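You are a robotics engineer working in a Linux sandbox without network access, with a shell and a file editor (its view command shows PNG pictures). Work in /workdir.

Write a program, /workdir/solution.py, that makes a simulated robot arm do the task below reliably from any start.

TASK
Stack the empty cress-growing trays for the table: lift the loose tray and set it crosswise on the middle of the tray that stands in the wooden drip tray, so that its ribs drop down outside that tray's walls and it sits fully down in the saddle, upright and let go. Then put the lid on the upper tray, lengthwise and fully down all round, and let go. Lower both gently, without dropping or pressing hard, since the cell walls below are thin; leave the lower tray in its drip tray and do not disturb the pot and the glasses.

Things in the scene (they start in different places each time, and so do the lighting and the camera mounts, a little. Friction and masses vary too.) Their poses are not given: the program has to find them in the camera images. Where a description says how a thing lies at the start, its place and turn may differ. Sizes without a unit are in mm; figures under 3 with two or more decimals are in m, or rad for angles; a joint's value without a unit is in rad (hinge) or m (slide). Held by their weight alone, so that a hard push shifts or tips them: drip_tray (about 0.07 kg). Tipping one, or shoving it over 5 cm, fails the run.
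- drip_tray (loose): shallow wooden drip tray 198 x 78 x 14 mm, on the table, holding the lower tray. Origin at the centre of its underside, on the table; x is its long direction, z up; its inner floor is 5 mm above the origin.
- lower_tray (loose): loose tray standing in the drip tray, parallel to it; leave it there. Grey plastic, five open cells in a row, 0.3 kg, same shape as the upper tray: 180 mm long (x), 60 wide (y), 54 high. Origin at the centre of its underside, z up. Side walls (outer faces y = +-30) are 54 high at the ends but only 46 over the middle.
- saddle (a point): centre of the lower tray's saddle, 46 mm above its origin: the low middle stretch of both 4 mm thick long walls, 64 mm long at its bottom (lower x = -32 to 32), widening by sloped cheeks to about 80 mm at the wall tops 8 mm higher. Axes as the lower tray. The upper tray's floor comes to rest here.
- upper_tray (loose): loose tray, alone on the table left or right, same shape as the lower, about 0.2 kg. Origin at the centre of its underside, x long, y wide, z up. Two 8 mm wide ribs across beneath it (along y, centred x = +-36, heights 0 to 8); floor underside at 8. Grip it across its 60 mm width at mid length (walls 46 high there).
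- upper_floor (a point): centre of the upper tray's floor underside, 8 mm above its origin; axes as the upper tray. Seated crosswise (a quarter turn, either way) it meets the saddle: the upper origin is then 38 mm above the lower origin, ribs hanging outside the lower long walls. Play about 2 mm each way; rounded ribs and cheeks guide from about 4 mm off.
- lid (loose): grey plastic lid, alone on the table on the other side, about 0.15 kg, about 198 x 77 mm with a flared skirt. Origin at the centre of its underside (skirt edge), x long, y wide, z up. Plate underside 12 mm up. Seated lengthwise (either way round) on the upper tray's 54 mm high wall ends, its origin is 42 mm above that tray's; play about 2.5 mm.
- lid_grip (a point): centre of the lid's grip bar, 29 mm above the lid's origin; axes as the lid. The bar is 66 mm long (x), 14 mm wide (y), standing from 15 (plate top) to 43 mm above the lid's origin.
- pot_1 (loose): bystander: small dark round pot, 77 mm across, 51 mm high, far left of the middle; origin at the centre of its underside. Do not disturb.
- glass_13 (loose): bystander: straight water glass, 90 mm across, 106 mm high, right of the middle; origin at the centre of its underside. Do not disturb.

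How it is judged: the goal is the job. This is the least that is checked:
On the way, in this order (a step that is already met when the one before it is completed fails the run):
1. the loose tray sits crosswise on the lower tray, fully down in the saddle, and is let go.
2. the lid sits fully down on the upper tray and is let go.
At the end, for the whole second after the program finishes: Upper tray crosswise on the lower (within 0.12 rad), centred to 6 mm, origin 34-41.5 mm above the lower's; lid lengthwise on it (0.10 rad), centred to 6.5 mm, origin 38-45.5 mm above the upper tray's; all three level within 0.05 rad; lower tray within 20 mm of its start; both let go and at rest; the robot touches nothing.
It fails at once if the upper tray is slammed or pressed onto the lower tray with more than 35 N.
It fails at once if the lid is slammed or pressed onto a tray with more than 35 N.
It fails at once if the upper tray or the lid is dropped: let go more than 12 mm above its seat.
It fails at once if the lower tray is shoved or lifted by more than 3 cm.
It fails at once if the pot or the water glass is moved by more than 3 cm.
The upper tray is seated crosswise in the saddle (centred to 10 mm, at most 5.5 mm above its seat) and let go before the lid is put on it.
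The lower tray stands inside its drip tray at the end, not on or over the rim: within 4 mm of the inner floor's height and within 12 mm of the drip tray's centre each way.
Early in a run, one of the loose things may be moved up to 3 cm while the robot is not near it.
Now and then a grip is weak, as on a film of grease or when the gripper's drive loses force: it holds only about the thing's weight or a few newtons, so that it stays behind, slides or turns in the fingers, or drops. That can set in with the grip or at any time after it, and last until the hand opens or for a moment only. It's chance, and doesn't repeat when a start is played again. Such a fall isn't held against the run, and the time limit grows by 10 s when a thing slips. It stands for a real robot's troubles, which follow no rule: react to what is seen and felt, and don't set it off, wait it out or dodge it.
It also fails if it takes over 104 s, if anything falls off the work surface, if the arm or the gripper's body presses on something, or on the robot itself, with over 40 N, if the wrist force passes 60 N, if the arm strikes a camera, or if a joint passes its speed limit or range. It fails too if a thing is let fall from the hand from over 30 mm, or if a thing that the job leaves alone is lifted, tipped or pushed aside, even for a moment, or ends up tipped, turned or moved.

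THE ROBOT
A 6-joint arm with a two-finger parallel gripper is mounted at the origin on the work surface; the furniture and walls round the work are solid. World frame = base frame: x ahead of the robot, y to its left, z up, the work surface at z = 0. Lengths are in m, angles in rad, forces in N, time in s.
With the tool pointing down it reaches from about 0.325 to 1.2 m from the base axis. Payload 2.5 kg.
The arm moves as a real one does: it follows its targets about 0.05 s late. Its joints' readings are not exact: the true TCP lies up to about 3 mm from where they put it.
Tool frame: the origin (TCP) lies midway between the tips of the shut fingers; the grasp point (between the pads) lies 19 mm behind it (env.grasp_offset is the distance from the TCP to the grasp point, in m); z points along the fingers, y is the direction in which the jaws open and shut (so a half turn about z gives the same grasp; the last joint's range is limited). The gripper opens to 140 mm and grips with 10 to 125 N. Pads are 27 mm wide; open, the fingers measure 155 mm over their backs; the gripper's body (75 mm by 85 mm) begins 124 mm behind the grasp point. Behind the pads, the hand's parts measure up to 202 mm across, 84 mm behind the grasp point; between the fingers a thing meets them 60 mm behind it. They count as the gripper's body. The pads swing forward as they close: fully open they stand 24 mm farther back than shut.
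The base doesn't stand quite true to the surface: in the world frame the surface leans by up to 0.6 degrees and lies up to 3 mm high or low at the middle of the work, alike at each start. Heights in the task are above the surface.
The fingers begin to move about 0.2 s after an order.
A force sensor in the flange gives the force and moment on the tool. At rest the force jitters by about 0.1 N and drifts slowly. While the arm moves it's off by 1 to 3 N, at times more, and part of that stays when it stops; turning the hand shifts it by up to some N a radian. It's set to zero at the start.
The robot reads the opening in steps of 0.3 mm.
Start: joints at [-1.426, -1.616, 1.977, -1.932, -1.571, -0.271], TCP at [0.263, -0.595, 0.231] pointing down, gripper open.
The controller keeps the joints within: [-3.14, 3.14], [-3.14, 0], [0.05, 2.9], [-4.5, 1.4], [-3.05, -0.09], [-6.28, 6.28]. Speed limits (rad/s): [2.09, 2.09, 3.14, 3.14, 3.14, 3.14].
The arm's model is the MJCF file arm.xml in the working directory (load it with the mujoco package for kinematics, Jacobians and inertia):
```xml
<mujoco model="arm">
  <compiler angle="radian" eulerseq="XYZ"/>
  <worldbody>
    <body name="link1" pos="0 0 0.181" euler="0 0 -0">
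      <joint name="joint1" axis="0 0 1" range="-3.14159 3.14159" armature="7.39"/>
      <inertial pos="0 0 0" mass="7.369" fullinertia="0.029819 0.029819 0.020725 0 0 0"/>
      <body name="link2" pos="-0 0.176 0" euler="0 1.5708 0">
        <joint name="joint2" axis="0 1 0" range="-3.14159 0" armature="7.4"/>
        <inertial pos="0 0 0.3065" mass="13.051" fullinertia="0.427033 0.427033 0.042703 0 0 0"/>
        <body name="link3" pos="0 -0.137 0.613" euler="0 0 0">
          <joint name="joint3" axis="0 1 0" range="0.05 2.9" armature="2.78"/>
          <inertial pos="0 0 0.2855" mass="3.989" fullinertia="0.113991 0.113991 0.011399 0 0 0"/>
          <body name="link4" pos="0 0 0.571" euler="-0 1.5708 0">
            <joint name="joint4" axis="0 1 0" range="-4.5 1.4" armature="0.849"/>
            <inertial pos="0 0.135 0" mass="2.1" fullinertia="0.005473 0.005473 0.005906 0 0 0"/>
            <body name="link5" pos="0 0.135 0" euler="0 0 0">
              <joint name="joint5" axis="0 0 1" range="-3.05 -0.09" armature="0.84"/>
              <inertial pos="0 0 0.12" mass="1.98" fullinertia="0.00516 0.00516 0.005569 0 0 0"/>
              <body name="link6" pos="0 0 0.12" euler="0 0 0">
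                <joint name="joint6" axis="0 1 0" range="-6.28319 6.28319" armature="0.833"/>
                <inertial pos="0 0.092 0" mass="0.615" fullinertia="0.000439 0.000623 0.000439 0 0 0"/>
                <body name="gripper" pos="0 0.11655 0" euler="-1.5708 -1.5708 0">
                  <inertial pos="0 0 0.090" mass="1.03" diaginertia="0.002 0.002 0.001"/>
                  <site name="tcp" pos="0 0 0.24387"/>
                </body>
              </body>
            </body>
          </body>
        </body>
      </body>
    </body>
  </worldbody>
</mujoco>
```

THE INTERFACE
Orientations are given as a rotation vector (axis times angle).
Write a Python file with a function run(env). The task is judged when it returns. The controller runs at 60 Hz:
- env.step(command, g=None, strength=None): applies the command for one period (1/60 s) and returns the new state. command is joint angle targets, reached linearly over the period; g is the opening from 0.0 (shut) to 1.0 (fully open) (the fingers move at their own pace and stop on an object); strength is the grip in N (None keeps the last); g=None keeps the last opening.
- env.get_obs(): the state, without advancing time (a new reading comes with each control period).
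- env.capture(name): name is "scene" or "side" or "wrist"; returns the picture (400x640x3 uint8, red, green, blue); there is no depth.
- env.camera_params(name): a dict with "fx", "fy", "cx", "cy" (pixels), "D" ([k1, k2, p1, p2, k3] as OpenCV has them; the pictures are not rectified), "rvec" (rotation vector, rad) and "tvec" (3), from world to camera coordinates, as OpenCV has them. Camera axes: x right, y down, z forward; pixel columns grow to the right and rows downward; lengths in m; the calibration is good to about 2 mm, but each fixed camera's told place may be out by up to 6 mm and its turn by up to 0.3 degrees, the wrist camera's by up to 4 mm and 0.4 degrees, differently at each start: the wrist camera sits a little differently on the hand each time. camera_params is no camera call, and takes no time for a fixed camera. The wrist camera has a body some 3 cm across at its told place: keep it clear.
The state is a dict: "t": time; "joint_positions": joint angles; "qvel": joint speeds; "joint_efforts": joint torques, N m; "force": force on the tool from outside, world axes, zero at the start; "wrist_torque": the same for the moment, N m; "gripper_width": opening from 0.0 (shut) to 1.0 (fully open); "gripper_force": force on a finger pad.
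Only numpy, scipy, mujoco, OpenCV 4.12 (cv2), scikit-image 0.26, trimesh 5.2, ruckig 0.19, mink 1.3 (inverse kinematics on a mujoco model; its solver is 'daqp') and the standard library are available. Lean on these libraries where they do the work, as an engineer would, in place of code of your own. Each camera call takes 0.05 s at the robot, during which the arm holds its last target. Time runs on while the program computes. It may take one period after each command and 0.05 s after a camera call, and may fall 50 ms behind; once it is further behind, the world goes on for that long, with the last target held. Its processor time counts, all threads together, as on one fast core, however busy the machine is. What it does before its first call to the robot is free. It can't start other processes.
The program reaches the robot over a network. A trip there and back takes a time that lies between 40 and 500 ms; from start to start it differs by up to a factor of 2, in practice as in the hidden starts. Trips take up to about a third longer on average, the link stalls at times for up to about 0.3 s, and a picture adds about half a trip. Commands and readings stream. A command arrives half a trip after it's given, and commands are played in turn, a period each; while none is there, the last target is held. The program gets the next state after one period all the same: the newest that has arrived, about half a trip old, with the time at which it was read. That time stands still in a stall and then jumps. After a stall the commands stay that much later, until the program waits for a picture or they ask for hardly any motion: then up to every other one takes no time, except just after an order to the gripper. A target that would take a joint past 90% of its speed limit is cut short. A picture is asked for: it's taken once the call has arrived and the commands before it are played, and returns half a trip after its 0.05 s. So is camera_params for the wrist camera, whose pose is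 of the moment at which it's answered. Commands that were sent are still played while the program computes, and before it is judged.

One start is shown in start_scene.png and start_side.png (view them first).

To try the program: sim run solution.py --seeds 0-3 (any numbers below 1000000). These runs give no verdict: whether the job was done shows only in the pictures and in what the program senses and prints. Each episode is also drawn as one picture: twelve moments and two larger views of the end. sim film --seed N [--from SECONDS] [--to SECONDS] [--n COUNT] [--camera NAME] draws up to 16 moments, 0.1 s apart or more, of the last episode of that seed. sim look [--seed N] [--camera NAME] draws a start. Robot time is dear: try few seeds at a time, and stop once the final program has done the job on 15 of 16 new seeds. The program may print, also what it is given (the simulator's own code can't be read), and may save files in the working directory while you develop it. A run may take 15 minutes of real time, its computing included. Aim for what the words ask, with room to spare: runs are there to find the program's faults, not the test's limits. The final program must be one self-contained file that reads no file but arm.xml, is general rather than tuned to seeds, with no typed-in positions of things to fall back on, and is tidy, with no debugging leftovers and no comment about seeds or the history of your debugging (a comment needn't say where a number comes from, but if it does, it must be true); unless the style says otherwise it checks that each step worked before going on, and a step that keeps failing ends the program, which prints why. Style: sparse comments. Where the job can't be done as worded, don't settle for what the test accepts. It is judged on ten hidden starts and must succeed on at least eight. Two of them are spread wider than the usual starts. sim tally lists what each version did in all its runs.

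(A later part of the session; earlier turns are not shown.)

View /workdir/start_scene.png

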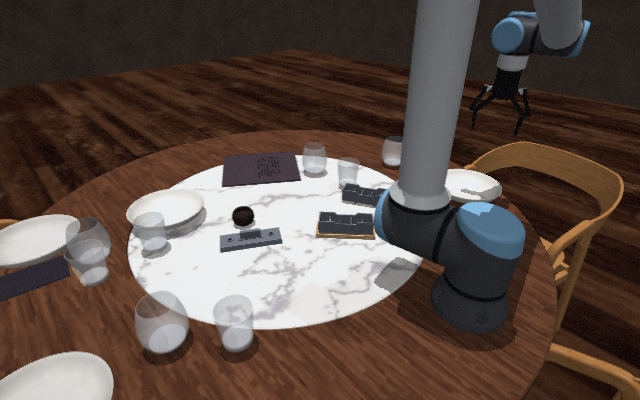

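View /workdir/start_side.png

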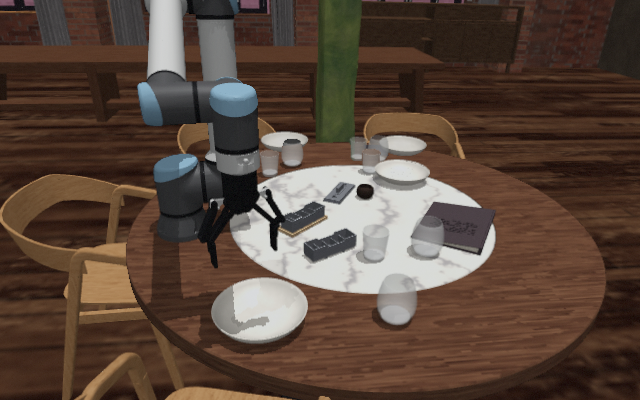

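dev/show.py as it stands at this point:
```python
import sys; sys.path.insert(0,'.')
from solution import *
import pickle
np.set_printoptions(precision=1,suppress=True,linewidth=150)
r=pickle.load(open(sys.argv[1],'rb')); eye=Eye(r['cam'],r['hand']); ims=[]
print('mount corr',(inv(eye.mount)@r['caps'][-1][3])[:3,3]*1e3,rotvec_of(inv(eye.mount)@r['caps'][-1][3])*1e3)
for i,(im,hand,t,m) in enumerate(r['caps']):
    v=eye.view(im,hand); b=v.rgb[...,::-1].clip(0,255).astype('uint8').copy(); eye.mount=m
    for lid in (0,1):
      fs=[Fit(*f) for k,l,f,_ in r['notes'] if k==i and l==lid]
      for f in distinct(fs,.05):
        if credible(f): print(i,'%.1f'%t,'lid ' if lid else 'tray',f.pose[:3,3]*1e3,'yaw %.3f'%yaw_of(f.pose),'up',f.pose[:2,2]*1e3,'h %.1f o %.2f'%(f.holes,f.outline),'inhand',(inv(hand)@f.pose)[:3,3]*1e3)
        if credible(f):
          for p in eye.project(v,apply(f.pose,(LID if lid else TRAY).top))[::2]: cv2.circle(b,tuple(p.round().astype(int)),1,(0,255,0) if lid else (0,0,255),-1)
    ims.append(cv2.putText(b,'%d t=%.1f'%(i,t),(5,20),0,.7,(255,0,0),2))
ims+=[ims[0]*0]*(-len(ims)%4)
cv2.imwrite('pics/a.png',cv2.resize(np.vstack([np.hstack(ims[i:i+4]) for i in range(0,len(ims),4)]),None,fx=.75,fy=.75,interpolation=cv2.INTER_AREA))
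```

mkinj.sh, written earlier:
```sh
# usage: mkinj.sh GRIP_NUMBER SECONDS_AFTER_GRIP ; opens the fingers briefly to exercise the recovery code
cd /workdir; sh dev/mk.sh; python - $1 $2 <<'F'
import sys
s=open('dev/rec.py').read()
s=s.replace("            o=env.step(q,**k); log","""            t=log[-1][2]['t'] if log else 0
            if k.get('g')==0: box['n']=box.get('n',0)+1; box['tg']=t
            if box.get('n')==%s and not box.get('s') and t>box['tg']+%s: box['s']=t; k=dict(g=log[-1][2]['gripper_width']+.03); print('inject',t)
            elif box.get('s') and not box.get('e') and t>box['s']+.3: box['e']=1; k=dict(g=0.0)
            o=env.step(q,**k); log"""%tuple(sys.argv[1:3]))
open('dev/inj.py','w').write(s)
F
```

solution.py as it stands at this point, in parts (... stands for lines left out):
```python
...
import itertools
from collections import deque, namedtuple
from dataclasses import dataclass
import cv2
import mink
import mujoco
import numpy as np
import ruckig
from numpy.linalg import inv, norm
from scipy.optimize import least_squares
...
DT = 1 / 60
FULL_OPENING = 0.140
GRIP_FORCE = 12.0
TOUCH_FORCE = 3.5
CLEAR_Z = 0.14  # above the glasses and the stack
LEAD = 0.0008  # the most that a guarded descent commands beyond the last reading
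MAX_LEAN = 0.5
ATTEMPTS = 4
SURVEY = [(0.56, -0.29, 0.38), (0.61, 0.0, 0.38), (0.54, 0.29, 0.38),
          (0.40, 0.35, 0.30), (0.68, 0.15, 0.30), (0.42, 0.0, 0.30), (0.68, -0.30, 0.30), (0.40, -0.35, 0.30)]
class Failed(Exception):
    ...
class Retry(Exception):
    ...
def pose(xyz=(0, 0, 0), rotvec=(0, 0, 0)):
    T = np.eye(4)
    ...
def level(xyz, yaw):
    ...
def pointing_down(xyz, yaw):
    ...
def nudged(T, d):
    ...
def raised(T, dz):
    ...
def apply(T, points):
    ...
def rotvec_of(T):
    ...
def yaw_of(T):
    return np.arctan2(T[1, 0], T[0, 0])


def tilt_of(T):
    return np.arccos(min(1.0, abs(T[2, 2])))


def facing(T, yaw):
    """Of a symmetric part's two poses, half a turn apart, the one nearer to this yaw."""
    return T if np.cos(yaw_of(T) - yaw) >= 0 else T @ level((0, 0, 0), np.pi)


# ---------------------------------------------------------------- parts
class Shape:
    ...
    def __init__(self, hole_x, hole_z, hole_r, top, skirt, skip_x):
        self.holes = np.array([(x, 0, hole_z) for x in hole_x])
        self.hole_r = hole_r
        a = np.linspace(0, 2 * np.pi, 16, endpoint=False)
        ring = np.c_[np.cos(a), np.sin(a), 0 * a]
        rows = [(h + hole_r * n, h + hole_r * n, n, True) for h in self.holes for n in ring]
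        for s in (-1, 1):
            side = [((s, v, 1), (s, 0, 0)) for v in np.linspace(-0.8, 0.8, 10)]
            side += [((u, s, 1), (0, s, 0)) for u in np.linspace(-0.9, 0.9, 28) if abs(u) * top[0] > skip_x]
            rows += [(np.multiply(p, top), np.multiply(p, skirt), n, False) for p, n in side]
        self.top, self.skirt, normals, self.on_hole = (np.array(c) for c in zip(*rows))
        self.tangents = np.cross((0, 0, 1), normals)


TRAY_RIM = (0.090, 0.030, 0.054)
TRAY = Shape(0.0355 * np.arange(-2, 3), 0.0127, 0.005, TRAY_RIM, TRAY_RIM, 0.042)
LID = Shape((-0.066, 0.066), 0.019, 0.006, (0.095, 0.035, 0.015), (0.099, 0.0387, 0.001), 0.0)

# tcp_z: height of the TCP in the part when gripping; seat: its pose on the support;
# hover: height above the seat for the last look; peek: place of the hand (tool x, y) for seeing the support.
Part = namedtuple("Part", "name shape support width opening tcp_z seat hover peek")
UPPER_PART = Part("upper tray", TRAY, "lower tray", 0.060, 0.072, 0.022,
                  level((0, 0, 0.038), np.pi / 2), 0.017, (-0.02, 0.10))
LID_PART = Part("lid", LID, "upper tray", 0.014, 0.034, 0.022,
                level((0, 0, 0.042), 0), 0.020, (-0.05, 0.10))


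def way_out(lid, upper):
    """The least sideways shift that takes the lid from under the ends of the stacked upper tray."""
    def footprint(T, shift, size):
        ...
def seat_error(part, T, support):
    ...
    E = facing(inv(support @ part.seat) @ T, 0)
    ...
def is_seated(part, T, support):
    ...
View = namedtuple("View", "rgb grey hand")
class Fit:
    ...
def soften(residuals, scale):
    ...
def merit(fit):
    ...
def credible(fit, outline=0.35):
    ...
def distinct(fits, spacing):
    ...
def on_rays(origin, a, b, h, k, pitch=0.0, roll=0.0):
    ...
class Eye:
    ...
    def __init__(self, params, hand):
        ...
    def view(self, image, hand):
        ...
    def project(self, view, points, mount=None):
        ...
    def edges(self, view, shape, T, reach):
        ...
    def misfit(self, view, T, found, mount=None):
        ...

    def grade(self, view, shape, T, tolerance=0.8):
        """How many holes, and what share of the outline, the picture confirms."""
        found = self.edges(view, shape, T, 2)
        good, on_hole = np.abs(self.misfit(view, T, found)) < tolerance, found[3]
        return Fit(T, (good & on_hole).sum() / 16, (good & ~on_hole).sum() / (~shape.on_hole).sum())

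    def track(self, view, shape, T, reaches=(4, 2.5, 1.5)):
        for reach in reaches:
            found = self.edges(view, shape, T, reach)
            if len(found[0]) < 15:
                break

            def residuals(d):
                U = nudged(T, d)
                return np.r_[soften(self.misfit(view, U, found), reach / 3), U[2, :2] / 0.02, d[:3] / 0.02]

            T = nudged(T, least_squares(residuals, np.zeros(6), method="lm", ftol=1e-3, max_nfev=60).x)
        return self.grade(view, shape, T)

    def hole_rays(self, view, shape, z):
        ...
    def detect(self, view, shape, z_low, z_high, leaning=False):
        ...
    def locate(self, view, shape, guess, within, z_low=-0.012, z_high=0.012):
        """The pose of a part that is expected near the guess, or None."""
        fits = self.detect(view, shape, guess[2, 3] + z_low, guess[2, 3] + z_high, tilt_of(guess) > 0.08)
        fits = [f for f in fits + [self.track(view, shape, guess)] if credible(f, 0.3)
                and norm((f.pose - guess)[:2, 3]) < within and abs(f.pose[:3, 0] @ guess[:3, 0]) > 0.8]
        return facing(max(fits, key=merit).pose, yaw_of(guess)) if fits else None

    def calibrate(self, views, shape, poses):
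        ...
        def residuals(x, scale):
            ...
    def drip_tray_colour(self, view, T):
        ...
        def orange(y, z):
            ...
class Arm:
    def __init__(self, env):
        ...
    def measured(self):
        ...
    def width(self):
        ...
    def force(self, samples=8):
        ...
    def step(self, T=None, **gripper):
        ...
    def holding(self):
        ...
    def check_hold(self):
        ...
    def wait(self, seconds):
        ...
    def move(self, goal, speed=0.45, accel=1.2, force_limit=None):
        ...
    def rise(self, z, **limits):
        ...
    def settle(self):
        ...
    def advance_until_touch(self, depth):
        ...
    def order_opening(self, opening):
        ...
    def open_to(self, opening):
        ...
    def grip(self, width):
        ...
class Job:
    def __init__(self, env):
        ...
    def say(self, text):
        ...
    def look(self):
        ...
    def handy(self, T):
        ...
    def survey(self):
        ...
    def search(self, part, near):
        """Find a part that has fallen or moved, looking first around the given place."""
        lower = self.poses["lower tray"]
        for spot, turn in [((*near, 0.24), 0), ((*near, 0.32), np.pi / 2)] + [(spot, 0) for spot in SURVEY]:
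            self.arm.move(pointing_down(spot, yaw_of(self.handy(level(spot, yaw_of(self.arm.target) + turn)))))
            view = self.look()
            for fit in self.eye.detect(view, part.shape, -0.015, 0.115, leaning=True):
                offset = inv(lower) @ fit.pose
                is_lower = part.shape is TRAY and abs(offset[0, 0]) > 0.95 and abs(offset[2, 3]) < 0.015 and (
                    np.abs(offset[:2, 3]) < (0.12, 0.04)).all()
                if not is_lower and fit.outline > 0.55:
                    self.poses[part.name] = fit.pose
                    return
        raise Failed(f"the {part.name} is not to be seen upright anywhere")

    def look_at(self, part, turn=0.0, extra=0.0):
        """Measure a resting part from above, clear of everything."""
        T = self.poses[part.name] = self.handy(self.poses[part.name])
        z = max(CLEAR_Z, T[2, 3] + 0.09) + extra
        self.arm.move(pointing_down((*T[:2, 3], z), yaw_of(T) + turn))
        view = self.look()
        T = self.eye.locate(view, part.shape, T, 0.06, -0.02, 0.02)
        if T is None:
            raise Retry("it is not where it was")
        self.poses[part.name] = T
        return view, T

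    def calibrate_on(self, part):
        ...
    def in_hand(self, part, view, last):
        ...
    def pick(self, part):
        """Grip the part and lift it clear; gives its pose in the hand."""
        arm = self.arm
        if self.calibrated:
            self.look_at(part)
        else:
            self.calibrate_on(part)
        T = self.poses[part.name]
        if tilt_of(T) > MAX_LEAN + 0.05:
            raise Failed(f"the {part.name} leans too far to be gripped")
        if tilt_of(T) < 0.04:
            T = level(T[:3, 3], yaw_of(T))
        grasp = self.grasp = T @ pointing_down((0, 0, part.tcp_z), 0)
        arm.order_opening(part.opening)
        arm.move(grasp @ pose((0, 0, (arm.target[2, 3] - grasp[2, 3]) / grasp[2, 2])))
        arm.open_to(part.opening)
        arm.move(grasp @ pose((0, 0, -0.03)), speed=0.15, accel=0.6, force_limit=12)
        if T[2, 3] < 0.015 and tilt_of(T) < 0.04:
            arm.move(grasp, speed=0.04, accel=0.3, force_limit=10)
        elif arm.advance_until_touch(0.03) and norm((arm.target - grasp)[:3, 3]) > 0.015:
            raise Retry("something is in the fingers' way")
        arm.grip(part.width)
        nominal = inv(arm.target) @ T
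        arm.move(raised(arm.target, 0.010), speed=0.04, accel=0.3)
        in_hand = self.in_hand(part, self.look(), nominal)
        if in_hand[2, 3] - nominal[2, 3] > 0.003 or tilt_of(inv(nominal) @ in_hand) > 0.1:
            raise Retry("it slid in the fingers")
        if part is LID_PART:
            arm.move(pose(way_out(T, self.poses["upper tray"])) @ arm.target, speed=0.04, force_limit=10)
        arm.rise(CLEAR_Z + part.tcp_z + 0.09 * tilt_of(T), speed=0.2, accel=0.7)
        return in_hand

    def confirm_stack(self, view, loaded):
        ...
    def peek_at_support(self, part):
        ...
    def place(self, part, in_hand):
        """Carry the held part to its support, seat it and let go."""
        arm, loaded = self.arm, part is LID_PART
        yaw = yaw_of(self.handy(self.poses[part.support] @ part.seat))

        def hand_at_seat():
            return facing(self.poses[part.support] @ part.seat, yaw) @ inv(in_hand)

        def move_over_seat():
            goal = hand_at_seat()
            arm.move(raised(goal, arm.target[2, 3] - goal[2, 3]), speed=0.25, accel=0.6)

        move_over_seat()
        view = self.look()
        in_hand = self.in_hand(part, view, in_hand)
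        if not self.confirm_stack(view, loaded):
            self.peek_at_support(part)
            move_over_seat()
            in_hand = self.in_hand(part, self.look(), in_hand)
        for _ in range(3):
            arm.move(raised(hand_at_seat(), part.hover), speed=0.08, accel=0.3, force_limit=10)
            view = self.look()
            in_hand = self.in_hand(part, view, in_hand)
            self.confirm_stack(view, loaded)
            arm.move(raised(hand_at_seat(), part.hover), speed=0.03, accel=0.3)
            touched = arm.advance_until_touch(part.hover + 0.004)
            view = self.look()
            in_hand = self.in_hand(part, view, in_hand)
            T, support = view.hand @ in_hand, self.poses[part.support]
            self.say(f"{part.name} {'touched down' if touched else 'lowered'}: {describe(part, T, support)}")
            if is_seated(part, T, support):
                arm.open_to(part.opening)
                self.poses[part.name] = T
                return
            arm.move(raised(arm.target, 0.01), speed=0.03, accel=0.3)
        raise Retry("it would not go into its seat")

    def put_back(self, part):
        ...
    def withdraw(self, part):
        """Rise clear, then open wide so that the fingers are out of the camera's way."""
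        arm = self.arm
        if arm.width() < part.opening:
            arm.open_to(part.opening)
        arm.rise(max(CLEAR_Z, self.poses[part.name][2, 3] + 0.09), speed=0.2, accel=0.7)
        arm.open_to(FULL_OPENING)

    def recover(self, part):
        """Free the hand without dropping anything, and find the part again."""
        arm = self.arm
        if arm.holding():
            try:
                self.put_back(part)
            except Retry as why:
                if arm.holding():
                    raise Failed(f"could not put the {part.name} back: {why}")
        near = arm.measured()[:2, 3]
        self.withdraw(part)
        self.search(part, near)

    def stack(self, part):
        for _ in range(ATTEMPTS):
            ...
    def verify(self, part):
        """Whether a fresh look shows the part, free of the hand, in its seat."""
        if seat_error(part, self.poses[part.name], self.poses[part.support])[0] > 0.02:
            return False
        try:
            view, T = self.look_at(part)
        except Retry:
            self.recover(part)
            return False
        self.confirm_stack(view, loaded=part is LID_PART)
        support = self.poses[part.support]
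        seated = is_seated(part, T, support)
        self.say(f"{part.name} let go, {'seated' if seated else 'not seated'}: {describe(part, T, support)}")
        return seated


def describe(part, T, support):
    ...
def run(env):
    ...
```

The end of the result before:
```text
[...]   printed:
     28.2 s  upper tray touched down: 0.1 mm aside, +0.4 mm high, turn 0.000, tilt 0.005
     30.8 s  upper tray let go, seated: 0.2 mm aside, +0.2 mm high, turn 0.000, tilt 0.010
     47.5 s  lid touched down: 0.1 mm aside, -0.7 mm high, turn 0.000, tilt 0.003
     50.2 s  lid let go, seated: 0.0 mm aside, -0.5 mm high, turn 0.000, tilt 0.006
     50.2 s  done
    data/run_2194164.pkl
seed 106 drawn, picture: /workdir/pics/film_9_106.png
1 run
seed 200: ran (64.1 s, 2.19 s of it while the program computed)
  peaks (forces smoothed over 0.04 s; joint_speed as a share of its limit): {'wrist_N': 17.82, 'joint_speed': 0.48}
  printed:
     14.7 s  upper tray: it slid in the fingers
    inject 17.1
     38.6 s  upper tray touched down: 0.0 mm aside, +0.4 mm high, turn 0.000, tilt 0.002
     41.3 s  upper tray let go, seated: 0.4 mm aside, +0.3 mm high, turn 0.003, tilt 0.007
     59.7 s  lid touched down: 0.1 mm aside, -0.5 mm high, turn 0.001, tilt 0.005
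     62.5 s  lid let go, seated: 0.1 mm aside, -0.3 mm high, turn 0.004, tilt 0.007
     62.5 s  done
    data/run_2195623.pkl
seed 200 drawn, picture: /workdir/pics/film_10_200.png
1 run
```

```bash
cd /workdir; cat > dev/tr.py <<'E'
import sys; sys.path.insert(0,'.')
import pickle,numpy as np
from dev.explore import fk
np.set_printoptions(precision=1,suppress=True)
r=pickle.load(open(sys.argv[1],'rb')); print('peak t',max(r['log'],key=lambda x:np.linalg.norm(x[2]['force']))[2]['t'])
for q,k,o in r['log'][::int(sys.argv[4])]:
    if float(sys.argv[2])<o['t']<float(sys.argv[3]): print('%.2f'%o['t'],fk(q)[0]*1e3,fk(o['joint_positions'])[0]*1e3,o['force'],round(o['gripper_width']*140,1),round(o['gripper_force'],1))
E
python dev/tr.py data/run_2195623.pkl 13 18 8; sh dev/mkinj.sh 1 4.2; sim run dev/inj.py --seeds 201;  sh dev/mkinj.sh 1 5.3; sim run dev/inj.py --seeds 202; sh dev/mkinj.sh 2 5.0; sim run dev/inj.py --seeds 203
```

```text
peak t 17.975
13.11 [ 412.3 -243.3   23.1] [ 412.3 -243.3   25. ] [-0.4 -0.7 -0.7] 72.1 0.0
13.24 [ 412.3 -243.3   23.1] [ 412.3 -243.2   23. ] [-0.1 -0.1 -0.1] 72.1 0.0
13.36 [ 412.3 -243.3   23.1] [ 412.3 -243.3   23. ] [-0.2 -0.2  0. ] 72.1 0.0
13.49 [ 412.3 -243.3   23.1] [ 412.3 -243.3   23.1] [-2.3  2.4 11.3] 59.6 14.3
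13.64 [ 412.3 -243.3   23.1] [ 412.4 -243.4   23.2] [ 0.  -0.2  1.9] 59.6 13.5
13.78 [ 412.3 -243.3   23.5] [ 412.4 -243.3   23.1] [-0.  -0.2  1.1] 59.3 13.1
13.91 [ 412.3 -243.3   27.2] [ 412.4 -243.3   23.2] [ 0.1 -0.4 -0.7] 59.3 13.0
14.01 [ 412.3 -243.3   31.9] [ 412.2 -243.2   24.3] [ 0.3 -0.3 -1.7] 59.3 12.6
14.18 [ 412.3 -243.3   33.1] [ 412.3 -243.2   30.2] [-0.5 -0.3 -1. ] 59.3 12.2
14.30 [ 412.3 -243.3   33.1] [ 412.4 -243.3   32.9] [-0.4 -0.5 -1.1] 59.3 12.2
14.44 [ 412.3 -243.3   33.1] [ 412.4 -243.3   33.1] [-0.1 -0.5 -0.6] 59.3 12.3
14.85 [ 412.3 -243.3   33.1] [ 412.4 -243.3   33.1] [-0.2 -0.3 -0.1] 59.3 12.3
15.01 [ 412.3 -243.3   33.1] [ 412.4 -243.3   33.1] [-0.6  0.1 -0.1] 59.3 12.3
15.07 [ 412.3 -243.3   32.6] [ 412.4 -243.3   33.1] [-0.3 -0.1  0. ] 59.3 12.3
15.28 [ 412.3 -243.3   32.3] [ 412.4 -243.3   33.1] [-0.4 -0.1 -0. ] 59.3 12.3
15.42 [ 412.3 -243.3   32.1] [ 412.4 -243.4   32.8] [-0.5 -0.2  0.6] 59.3 12.5
15.55 [ 412.3 -243.3   31.5] [ 412.4 -243.4   32.3] [-0.2 -0.1  0.8] 59.3 12.6
15.67 [ 412.3 -243.3   31.3] [ 412.4 -243.4   32. ] [-0.3  0.   1. ] 59.3 12.7
15.80 [ 412.3 -243.3   30.7] [ 412.4 -243.4   31.5] [-0.3 -0.1  1.1] 59.3 12.9
15.93 [ 412.3 -243.3   30.3] [ 412.4 -243.4   31.1] [-0.1 -0.3  0.9] 59.3 13.0
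16.07 [ 412.3 -243.3   29.8] [ 412.4 -243.4   30.6] [-0.2 -0.   1.1] 59.3 13.1
16.22 [ 412.3 -243.3   29.3] [ 412.4 -243.4   30. ] [-0.  -0.2  1.4] 59.3 13.3
16.34 [ 412.3 -243.3   28.9] [ 412.4 -243.4   29.6] [-0.3 -0.3  1.5] 59.3 13.4
16.47 [ 412.3 -243.3   28.3] [ 412.4 -243.4   29.2] [ 0.1 -0.5  1.3] 59.3 13.6
16.61 [ 412.3 -243.3   27.9] [ 412.4 -243.4   28.6] [-0.3 -0.   1.4] 59.3 13.7
16.63 [ 412.3 -243.3   27.7] [ 412.4 -243.4   28.5] [-0.1 -0.2  1.5] 59.3 13.7
16.88 [ 412.3 -243.3   27.3] [ 412.4 -243.4   28.1] [-0.2  0.   1.7] 59.3 13.9
17.02 [ 412.3 -243.3   27. ] [ 412.4 -243.4   27.8] [-0.1 -0.1  1.7] 59.3 14.0
17.13 [ 412.3 -243.3   26.6] [ 412.4 -243.4   27.4] [-0.3 -0.3  1.8] 59.3 14.1
17.28 [ 412.3 -243.3   26.1] [ 412.4 -243.4   26.9] [-0.4 -0.2  1.7] 59.3 14.3
17.42 [ 412.3 -243.3   25.7] [ 412.4 -243.4   26.4] [-0.2 -0.3  1.9] 59.3 14.5
17.55 [ 412.3 -243.3   25.2] [ 412.3 -243.3   25.9] [-0.2  0.   0.4] 63.4 0.0
17.68 [ 412.3 -243.3   24.7] [ 412.3 -243.2   25.4] [-0.  -0.1  0.6] 63.4 0.0
17.82 [ 412.3 -243.3   24.2] [ 412.4 -243.4   25.1] [-0.   0.2  5.3] 59.6 11.7
17.94 [ 412.3 -243.3   25. ] [ 412.7 -243.8   25. ] [-3.1  3.7 17.5] 59.6 12.8
seed 201: ran (72.48 s, 8.62 s of it while the program computed)
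  peaks (forces smoothed over 0.04 s; joint_speed as a share of its limit): {'wrist_N': 6.56, 'joint_speed': 0.58}
  printed:
    inject 16.5583
     17.6 s  upper tray: it slipped out of the fingers
     31.9 s  upper tray: it turned in the fingers
     45.7 s  upper tray: it is not where it was
     59.0 s  upper tray: it turned in the fingers
     70.5 s  stopped: the upper tray is not seated after 4 attempts
    data/run_2197443.pkl
seed 201 drawn, picture: /workdir/pics/film_11_201.png
1 run
seed 202: ran (23.22 s, 1.04 s of it while the program computed)
  peaks (forces smoothed over 0.04 s; joint_speed as a share of its limit): {'wrist_N': 3.81, 'joint_speed': 0.57}
  printed:
    inject 18.2667
     19.3 s  upper tray: it slipped out of the fingers
     21.8 s  stopped: the fingers did not reach their opening
    data/run_2198059.pkl
seed 202 drawn, picture: /workdir/pics/film_12_202.png
1 run
seed 203: stopped at 38.43 s: the force at the wrist passed 60 N (38.43 s, 1.35 s of it while the program computed)
  peaks (forces smoothed over 0.04 s; joint_speed as a share of its limit): {'wrist_N': 61.71, 'joint_speed': 0.47}
  printed:
     25.0 s  upper tray touched down: 0.2 mm aside, +0.3 mm high, turn 0.000, tilt 0.001
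     27.7 s  upper tray let go, seated: 0.3 mm aside, -0.7 mm high, turn 0.002, tilt 0.009
    inject 37.4917
    data/run_2198951.pkl
seed 203 drawn, picture: /workdir/pics/film_13_203.png
1 run
```

```bash
cd /workdir; python dev/tr.py data/run_2198951.pkl 37 40 3; python dev/tr.py data/run_2198059.pkl 18.2 22 10; python dev/show.py data/run_2197443.pkl
```

View /workdir/pics/a.png

View /workdir/pics/film_13_203.png

```text
peak t 38.3583
37.02 [532.5  90.3 162. ] [531.9  86.9 161.9] [ 3.5  2.2 -1.7] 13.5 14.4
37.08 [532.5  90.3 162. ] [532.2  89.7 161.9] [ 2.7  2.  -1.8] 13.5 14.4
37.12 [532.5  90.3 162. ] [532.3  90.3 161.9] [ 3.   1.9 -1.5] 13.5 14.4
37.18 [532.5  90.3 162. ] [532.4  90.5 161.9] [ 3.1  1.5 -1.2] 13.5 14.4
37.23 [532.5  90.3 162. ] [532.4  90.4 161.9] [ 2.7  1.4 -1.3] 13.5 14.4
37.49 [532.5  90.3 162. ] [532.3  90.4 161.9] [ 2.8  1.2 -1.4] 13.5 14.4
37.59 [532.5  90.3 162. ] [532.3  90.4 161.9] [ 2.6  1.6 -1. ] 13.5 14.4
37.65 [532.5  90.3 161.6] [532.4  90.4 161.9] [ 2.9  1.3 -1.4] 13.5 14.4
37.71 [532.5  90.3 160.7] [532.3  90.3 161.9] [ 2.9  1.6 -1.4] 13.5 14.4
37.75 [532.5  90.3 159. ] [532.4  90.3 161.9] [ 2.8  1.8 -1.2] 13.5 14.4
37.82 [532.5  90.3 156.5] [532.4  90.3 161.5] [ 2.7  1.9 -0.8] 13.5 14.4
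37.86 [532.5  90.2 153.4] [532.4  90.3 160.8] [ 2.3  2.  -0.8] 13.5 14.4
37.91 [532.6  90.2 149.6] [532.5  90.3 159.5] [2.8 1.9 0.1] 17.2 0.0
37.97 [532.6  90.2 145.7] [532.6  90.3 157.1] [2.8 1.9 0.7] 17.5 0.0
38.02 [532.6  90.1 141.7] [532.7  90.3 153.6] [2.6 1.7 0.8] 17.5 0.0
38.07 [532.6  90.1 137.7] [532.7  90.2 150.6] [2.5 1.9 1.3] 17.5 0.0
38.12 [532.7  90.1 134. ] [532.7  90.2 146.6] [2.7 2.  1.2] 17.5 0.0
38.17 [532.7  90.  130.9] [532.6  90.2 142.5] [2.3 1.6 0.9] 7.8 0.0
38.23 [532.7  90.  128.5] [532.6  90.1 137.8] [ 2.8  2.  -0.5] 0.3 0.0
38.27 [532.7  90.  126.9] [532.6  90.1 134.7] [ 2.8  1.9 -0.6] 0.0 0.0
38.31 [532.7  90.  126. ] [532.6  90.1 131.9] [ 2.7  2.6 -0.2] 0.0 0.0
38.36 [532.7  90.  125.7] [533.   89.9 129.6] [-7.6  2.2 44.3] 0.0 21.4
peak t 1.0667
18.27 [546.5  36.  140.4] [546.   35.9 152.2] [-0.5  0.1 -2.3] 59.3 13.2
18.43 [547.   36.1 127. ] [546.4  36.  140.3] [-0.2  1.5 -2.1] 59.3 13.2
18.60 [547.5  36.3 113.7] [546.9  36.2 126.9] [0.2 0.8 0.8] 62.7 0.0
18.77 [548.1  36.4 100.4] [547.5  36.3 113.9] [-0.2  0.  -0.7] 63.4 0.0
18.94 [548.6  36.6  87.1] [548.1  36.4 100.5] [ 0.9  0.3 -0.4] 53.6 0.0
19.12 [548.9  36.7  77.7] [548.6  36.6  86.6] [-0.1 -0.4  0.9] 9.8 0.0
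19.27 [549.   36.7  75.8] [548.8  36.7  78. ] [-0.1 -0.4 -0.4] 0.0 0.0
19.44 [549.   36.7  75.8] [548.9  36.7  75.7] [-0.1  0.3  0.3] 0.0 0.0
19.61 [549.   36.7  75.8] [549.   36.7  75.8] [0.2 0.2 0.4] 1.0 0.0
19.77 [549.   36.7  75.8] [549.   36.7  75.8] [-5.2 -0.7 -2.7] 37.7 16.8
19.93 [549.   36.7  75.8] [548.9  36.7  75.7] [-0.1  0.2 -1.3] 37.7 16.8
20.10 [549.   36.7  75.8] [548.9  36.7  75.7] [ 0.   0.1 -1.2] 37.7 16.8
20.27 [549.   36.7  75.8] [548.9  36.7  75.7] [-0.   0.1 -1.6] 37.7 16.8
20.44 [549.   36.7  75.8] [548.9  36.7  75.7] [-0.   0.1 -1.4] 37.7 16.8
20.61 [549.   36.7  75.8] [548.9  36.7  75.7] [-0.3  0.1 -1.4] 37.7 16.8
20.77 [549.   36.7  75.8] [548.9  36.7  75.7] [-0.   0.1 -1.2] 37.7 16.8
20.94 [549.   36.7  75.8] [548.9  36.7  75.7] [-0.   0.3 -1.4] 37.7 16.8
21.11 [549.   36.7  75.8] [548.9  36.7  75.7] [-0.1  0.3 -1.3] 37.7 16.8
21.27 [549.   36.7  75.8] [548.9  36.7  75.7] [-0.2  0.1 -1.1] 37.7 16.8
21.45 [549.   36.7  75.8] [548.9  36.7  75.7] [-0.1  0.2 -1.4] 37.7 16.8
21.61 [549.   36.7  75.8] [548.9  36.7  75.7] [-0.1 -0.  -1.3] 37.7 16.8
21.77 [549.   36.7  75.8] [548.9  36.7  75.7] [-0.2  0.  -1.2] 37.7 16.8
mount corr [ 0.2 -0.4 -0.1] [ 0.3 -0.9 -0.2]
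0 1.8 tray [670.1 -71.6   7.3] yaw 0.023 up [-8.  7.] h 5.0 o 1.00 inhand [ 110.1 -218.4  372.7]
0 1.8 lid  [ 441.4 -323.7    0.6] yaw 2.065 up [1.4 1.4] h 2.0 o 0.91 inhand [-118.6   33.7  379.4]
1 3.6 tray [536.1 201.7  -0.3] yaw 1.303 up [-2.1  4.4] h 5.0 o 0.98 inhand [ -73.9 -201.7  380.3]
1 3.6 tray [666.3 -70.4   7.2] yaw 0.026 up [ 0.7 -2.9] h 5.0 o 0.90 inhand [ 56.3  70.4 372.8]
2 5.5 tray [512.8 208.9   1.4] yaw -1.837 up [-4.3 13.8] h 5.0 o 0.83 inhand [-27.2  81.1 378.6]
2 5.5 tray [662.2 -71.9   6.8] yaw -3.115 up [-4.9  1.1] h 3.9 o 0.77 inhand [122.2 361.9 373.2]
3 7.1 tray [514.1 209.6   0.9] yaw 1.303 up [-1.4  3.1] h 4.9 o 0.98 inhand [-23.4  -1.8 209.1]
3 7.1 tray [491.7 140.2 -11.9] yaw 1.286 up [13.5 -4.9] h 2.2 o 0.58 inhand [-26.6  71.1 221.9]
4 9.3 tray [514.6 210.3   0.7] yaw 1.304 up [-0.1 -5.9] h 4.9 o 0.98 inhand [ -0.8  -0.4 139.3]
4 9.3 tray [533.6 279.7  -1. ] yaw 1.302 up [ -1.  -24.2] h 3.1 o 0.46 inhand [-72.8  -0.3 141. ]
5 13.7 tray [514.8 209.4  10.9] yaw 1.303 up [ 0.8 -0.9] h 4.5 o 0.60 inhand [ 0.2 -0.3 21.9]
7 19.8 tray [668.9 -63.2   7.2] yaw -3.082 up [-0.7 -7.4] h 3.1 o 1.00 inhand [ -7.7   0.2 232.8]
7 19.8 tray [ 674.5 -153.4  -24.9] yaw -1.464 up [ 3.6 -9.5] h 2.6 o 0.52 inhand [ 82.6  -3.2 264.9]
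7 19.8 tray [668.4 -85.1  25.3] yaw 1.658 up [ -0.3 -11.1] h 2.6 o 0.44 inhand [ 14.2   1.2 214.7]
8 22.6 tray [669.1 -63.8   6.7] yaw 0.059 up [ -4.4 -13.7] h 3.1 o 0.67 inhand [ -0.1  -7.2 313.3]
8 22.6 tray [661.5 -92.1  -6. ] yaw -0.346 up [-3.4  4.3] h 2.2 o 0.42 inhand [ -8.4  21.1 326. ]
8 22.6 tray [ 666.8 -127.    -4.1] yaw -1.429 up [9.6 7.1] h 1.6 o 0.60 inhand [ -3.9  56.  324.1]
9 24.7 tray [671.4 -62.4  -0.4] yaw 0.052 up [-25.5 -14.1] h 3.0 o 0.96 inhand [ 116.7 -224.9  380.4]
9 24.7 tray [ 675.5 -119.6   21.5] yaw 1.623 up [-23.   2.] h 3.2 o 0.73 inhand [ 119.4 -167.7  358.5]
9 24.7 tray [673.2 -81.7  21.3] yaw -0.087 up [ 4.1 -7.3] h 2.0 o 0.38 inhand [ 118.1 -205.6  358.7]
10 27.4 tray [669.9 -63.1   7. ] yaw -3.082 up [ -1.  -11.1] h 3.0 o 1.00 inhand [-56.7   2.6 133. ]
10 27.4 tray [668.6 -81.8  16.9] yaw -1.473 up [-6.1 15.2] h 2.5 o 0.42 inhand [-38.    4.9 123.1]
10 27.4 tray [ 675.  -149.3    0.1] yaw -1.476 up [-4.  -8.2] h 1.9 o 0.44 inhand [ 29.7   2.  139.9]
12 38.0 tray [669.4 -63.    7.1] yaw 0.063 up [  4.9 -13.1] h 3.0 o 1.00 inhand [-53.4   0.3 232.9]
12 38.0 tray [ 672.6 -116.7    9.4] yaw -1.488 up [-4.3 -3.7] h 2.7 o 0.50 inhand [  0.5   0.5 230.6]
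13 40.7 tray [669.8 -63.8   8.5] yaw 0.061 up [ -1.2 -10.9] h 3.0 o 0.52 inhand [  0.  -52.5 311.5]
13 40.7 tray [665.1 -87.4  10.3] yaw 1.714 up [ 8.1 -3.7] h 3.0 o 0.42 inhand [ -6.2 -29.2 309.7]
13 40.7 tray [ 670.1 -157.8  -27.9] yaw -1.415 up [-0.7 -2.3] h 2.8 o 0.40 inhand [ -5.6  41.3 347.9]
14 42.8 tray [671.7 -65.7   7.5] yaw 0.055 up [-13.9  -7.1] h 3.7 o 0.71 inhand [ 125.7 -216.8  372.5]
14 42.8 tray [ 676.3 -120.3   22.7] yaw 1.607 up [-23.1   6. ] h 3.0 o 0.69 inhand [ 126.8 -162.1  357.3]
15 45.4 tray [670.1 -63.2   7.1] yaw -3.080 up [-1.5 -9.8] h 2.3 o 0.96 inhand [ 57.3  -4.1 132.9]
16 46.8 tray [670.2 -63.2   7.4] yaw 0.060 up [-0.8 15.8] h 2.7 o 0.56 inhand [ 57.2  -4.  232.6]
17 49.8 tray [669.7 -63.6   7.1] yaw 0.060 up [-0.8 -6.6] h 3.0 o 0.75 inhand [ -4.5 -56.8 312.9]
17 49.8 tray [ 669.6 -122.     7.7] yaw 1.714 up [-3.  -4.6] h 3.1 o 0.48 inhand [ -6.8   1.5 312.3]
18 51.8 tray [671.7 -65.2   6.5] yaw -3.085 up [-11.7  -9.5] h 3.9 o 0.73 inhand [ 119.9 -220.5  373.5]
18 51.8 tray [ 676.1 -120.1   22. ] yaw 1.609 up [-23.9   4.3] h 2.9 o 0.69 inhand [ 122.3 -165.5  358. ]
19 54.5 tray [669.8 -63.    6.9] yaw -3.082 up [  0.7 -11.9] h 2.9 o 1.00 inhand [-57.3   4.1 133.1]
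19 54.5 tray [670.3 -82.2  16.7] yaw -1.491 up [-4.  19.9] h 2.5 o 0.40 inhand [-38.1   4.4 123.3]
21 65.3 tray [669.4 -62.9   7.2] yaw 0.063 up [  5.  -12.2] h 3.3 o 1.00 inhand [-53.8   1.5 232.8]
21 65.3 tray [ 673.1 -116.8    9.2] yaw -1.498 up [-2.5 -3. ] h 2.6 o 0.48 inhand [  0.3   0.6 230.8]
22 68.1 tray [669.7 -63.5   7. ] yaw 0.060 up [ 1.6 -7.2] h 3.0 o 0.58 inhand [ -1.2 -53.1 313. ]
22 68.1 tray [ 669.9 -122.7    4.2] yaw -1.436 up [-11.4  -6.5] h 3.0 o 0.54 inhand [ -4.1   5.9 315.8]
23 70.1 tray [671.7 -65.2   6.7] yaw 0.056 up [-14.7  -8. ] h 3.7 o 0.79 inhand [ 123.6 -218.5  373.3]
23 70.1 tray [ 677.  -119.9   21.4] yaw 1.600 up [-21.2   4.1] h 3.2 o 0.73 inhand [ 125.9 -163.6  358.6]
```

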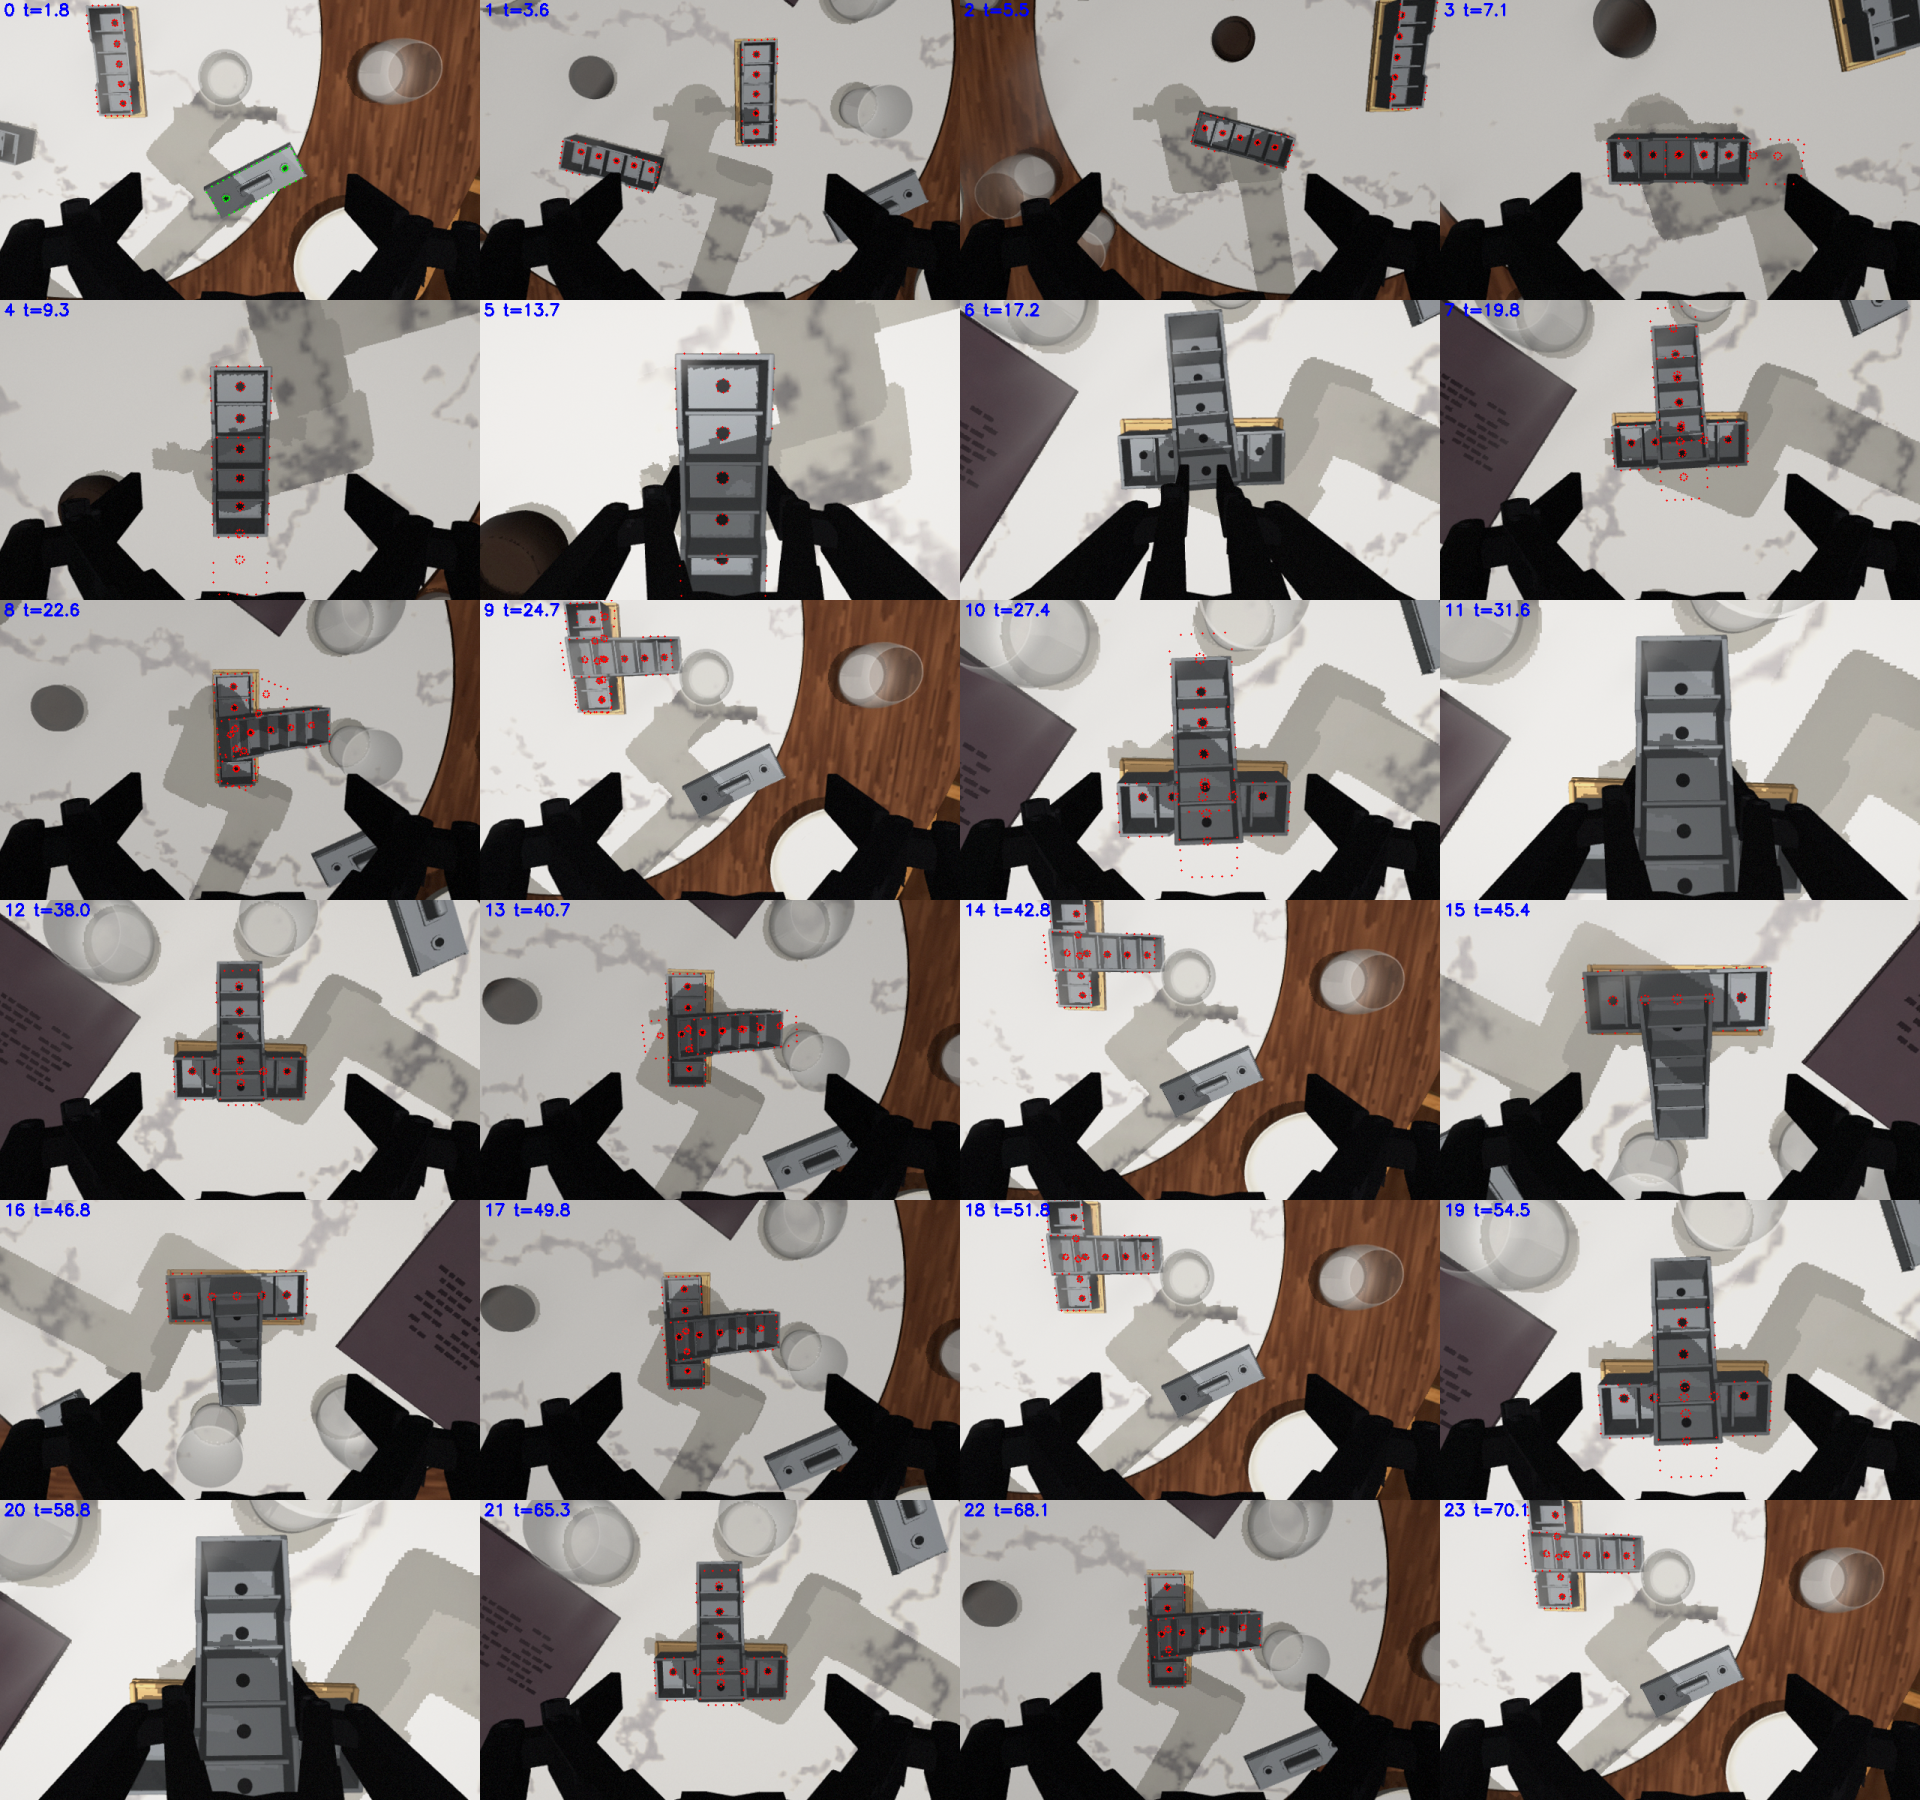

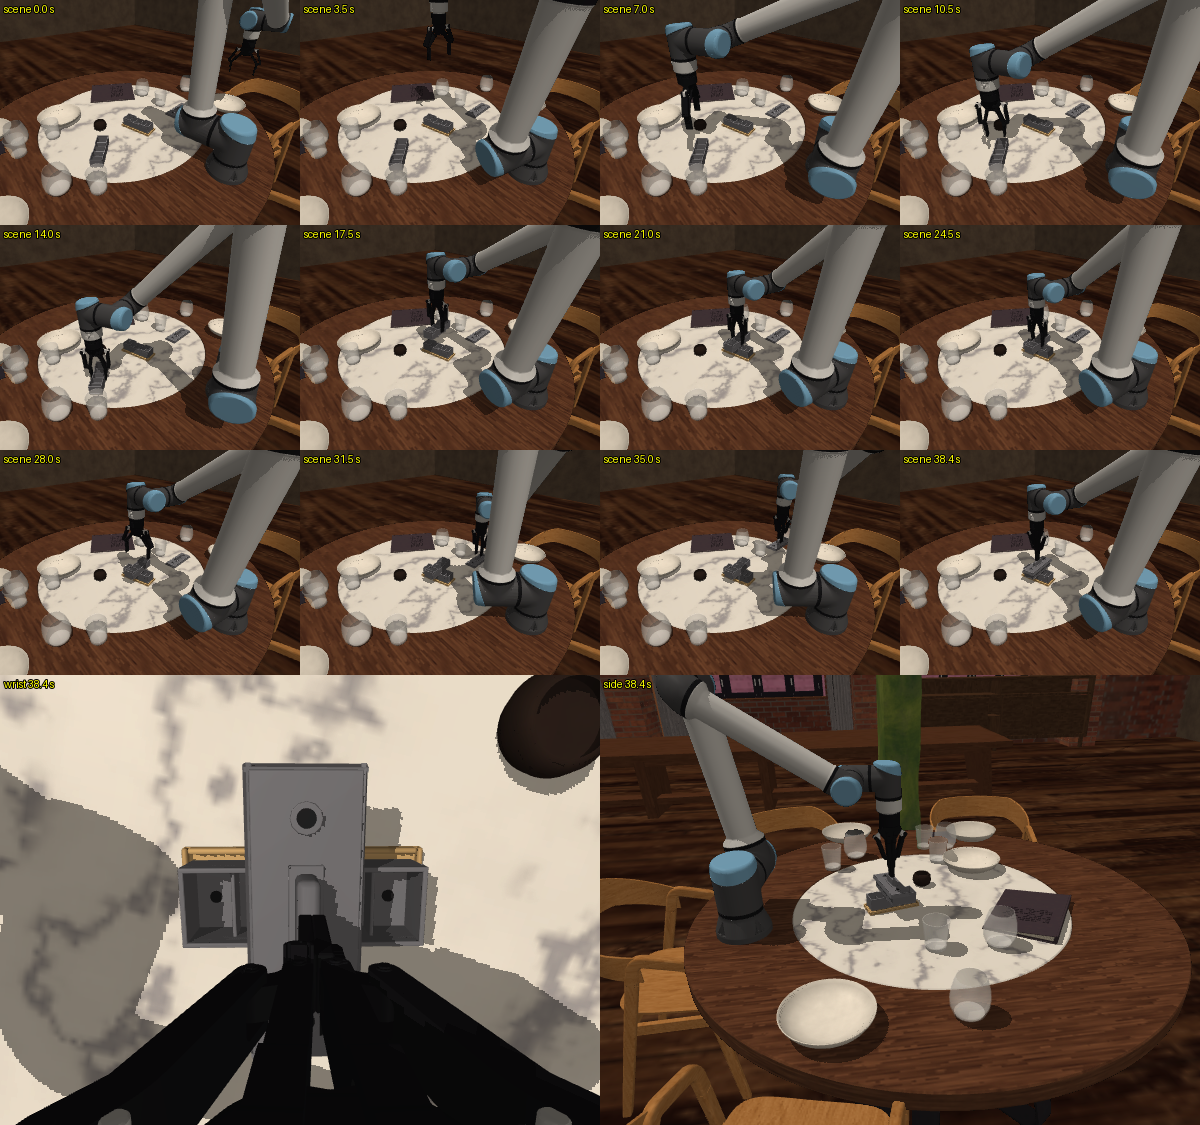

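```bash
cd /workdir; python - <<'E'
s=open('solution.py').read()
s=s.replace('''    def track(self, view, shape, T, reaches=(4, 2.5, 1.5)):
        for reach in reaches:''','''    def track(self, view, shape, T):
        up = T[2, :2]
        for reach in (4, 2.5, 1.5):''')
s=s.replace("U[2, :2] / 0.02, d[:3] / 0.02]","soften((U[2, :2] - up) / 0.02, 1),\n                             d[:3] / 0.02]")
s=s.replace("np.pi / 2), 0.017, (-0.02","np.pi / 2), (-0.02").replace("0), 0.020, (-0.05","0), (-0.05").replace("seat hover peek","seat peek").replace("part.hover","HOVER")
s=s.replace("# hover: height above the seat for the last look; peek","# peek")
s=s.replace("LEAD = ","HOVER = 0.028  # above the seat: the fingers still clear a part that has fallen into it\nLEAD = ",1)
s=s.replace('''        z = max(CLEAR_Z, T[2, 3] + 0.09) + extra
        self.arm.move(pointing_down((*T[:2, 3], z), yaw_of(T) + turn))
''','''        height = (max(CLEAR_Z - T[2, 3], 0.09) + extra) / T[2, 2]
        self.arm.move(upright(T) @ pointing_down((0, 0, height), turn))
''')
s=s.replace('''        T = self.poses[part.name]
        if tilt_of(T) > MAX_LEAN + 0.05:''','''        T = upright(self.poses[part.name])
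        if tilt_of(T) > MAX_LEAN + 0.05:''').replace('''        if tilt_of(T) < 0.04:
            T = level(T[:3, 3], yaw_of(T))
''','')
s=s.replace('''def facing(''','''def upright(T):
    """The pose made level, unless it really leans."""
    return level(T[:3, 3], yaw_of(T)) if tilt_of(T) < 0.04 else T


def facing(''')
s=s.replace("tilt_of(guess) > 0.08)","tilt_of(guess) > 0.04)")
s=s.replace('''        if arm.width() < part.opening:
            arm.open_to(part.opening)
        arm.rise(max''','''        arm.rise(max''')
s=s.replace('''        near = arm.measured()[:2, 3]
''','''        near = arm.measured()[:2, 3]
        arm.held_width = None
        arm.wait(0.5)
        if arm.obs["gripper_force"] > 1 and arm.width() > 0.001:
            arm.open_to(arm.width() + 0.008)
''')
s=s.replace("if not is_lower and fit.outline > 0.55:","if not is_lower and fit.outline > 0.55 and fit.holes > 0.7 * len(part.shape.holes):")
s=s.replace("""        self.say(f"{part.name} let go""","""        self.say(f"{part.name} let go""")
open('solution.py','w').write(s)
E
python - <<'E'
from solution import *
import pickle,time
np.set_printoptions(precision=1,suppress=True)
r=pickle.load(open('data/run_2197443.pkl','rb')); eye=Eye(r['cam'],r['hand'])
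for i in (7,8,9,10,12,13,14,15,16,17,19):
    im,h,t,eye.mount=r['caps'][i]; v=eye.view(im,h); t=time.time()
    for f in eye.detect(v,TRAY,-.015,.115,True): print(i,f.pose[:3,3]*1e3,f.pose[:2,2]*1e3,'%.2f h%.1f o%.2f'%(yaw_of(f.pose),f.holes,f.outline),'%.2fs'%(time.time()-t))
E
```

```text
7 [ 671.3 -115.1   33.9] [  32.4 -432.5] -1.48 h4.4 o0.94 1.19s
7 [668.9 -63.2   7.2] [-0.7 -7.9] -3.08 h3.1 o1.00 1.19s
9 [ 673.8 -117.5   35.9] [  48.3 -481.6] 1.67 h4.9 o0.85 0.89s
9 [672.7 -62.5  -0.1] [-72.8 -14.9] 0.03 h3.6 o0.98 0.89s
10 [ 672.2 -115.1   33.3] [  26.3 -428. ] -1.48 h5.0 o0.98 1.04s
10 [669.9 -63.    7. ] [ -1.4 -11.6] -3.08 h3.0 o1.00 1.04s
12 [ 672.8 -115.8   31. ] [  23.2 -357.2] -1.49 h4.1 o0.90 1.06s
12 [669.4 -62.9   7.1] [  4.6 -14.2] 0.06 h3.0 o1.00 1.06s
13 [ 671.7 -116.1   33.2] [ 128.6 -414.9] -1.49 h3.9 o0.85 0.91s
13 [668.4 -62.4   1. ] [ 92.3 -53.3] 0.07 h3.0 o0.71 0.91s
14 [ 677.3 -114.7   20.1] [ -57.3 -357.4] -1.50 h4.5 o0.85 0.99s
14 [672.3 -64.7   4.7] [-45.1  -8.8] 0.04 h3.8 o0.77 0.99s
16 [670.2 -64.1   7. ] [-7.2 77.3] 0.06 h2.6 o0.98 1.63s
17 [ 672.5 -115.9   31.1] [  27.  -419.9] 1.65 h3.9 o0.94 0.87s
17 [669.6 -62.4   6.7] [   9.7 -101.9] 0.06 h3.0 o0.69 0.87s
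19 [ 673.2 -115.4   33.3] [  25.6 -429.1] -1.49 h5.0 o0.96 1.01s
19 [669.8 -63.    7. ] [  0.7 -12.9] -3.08 h2.9 o1.00 1.01s
```

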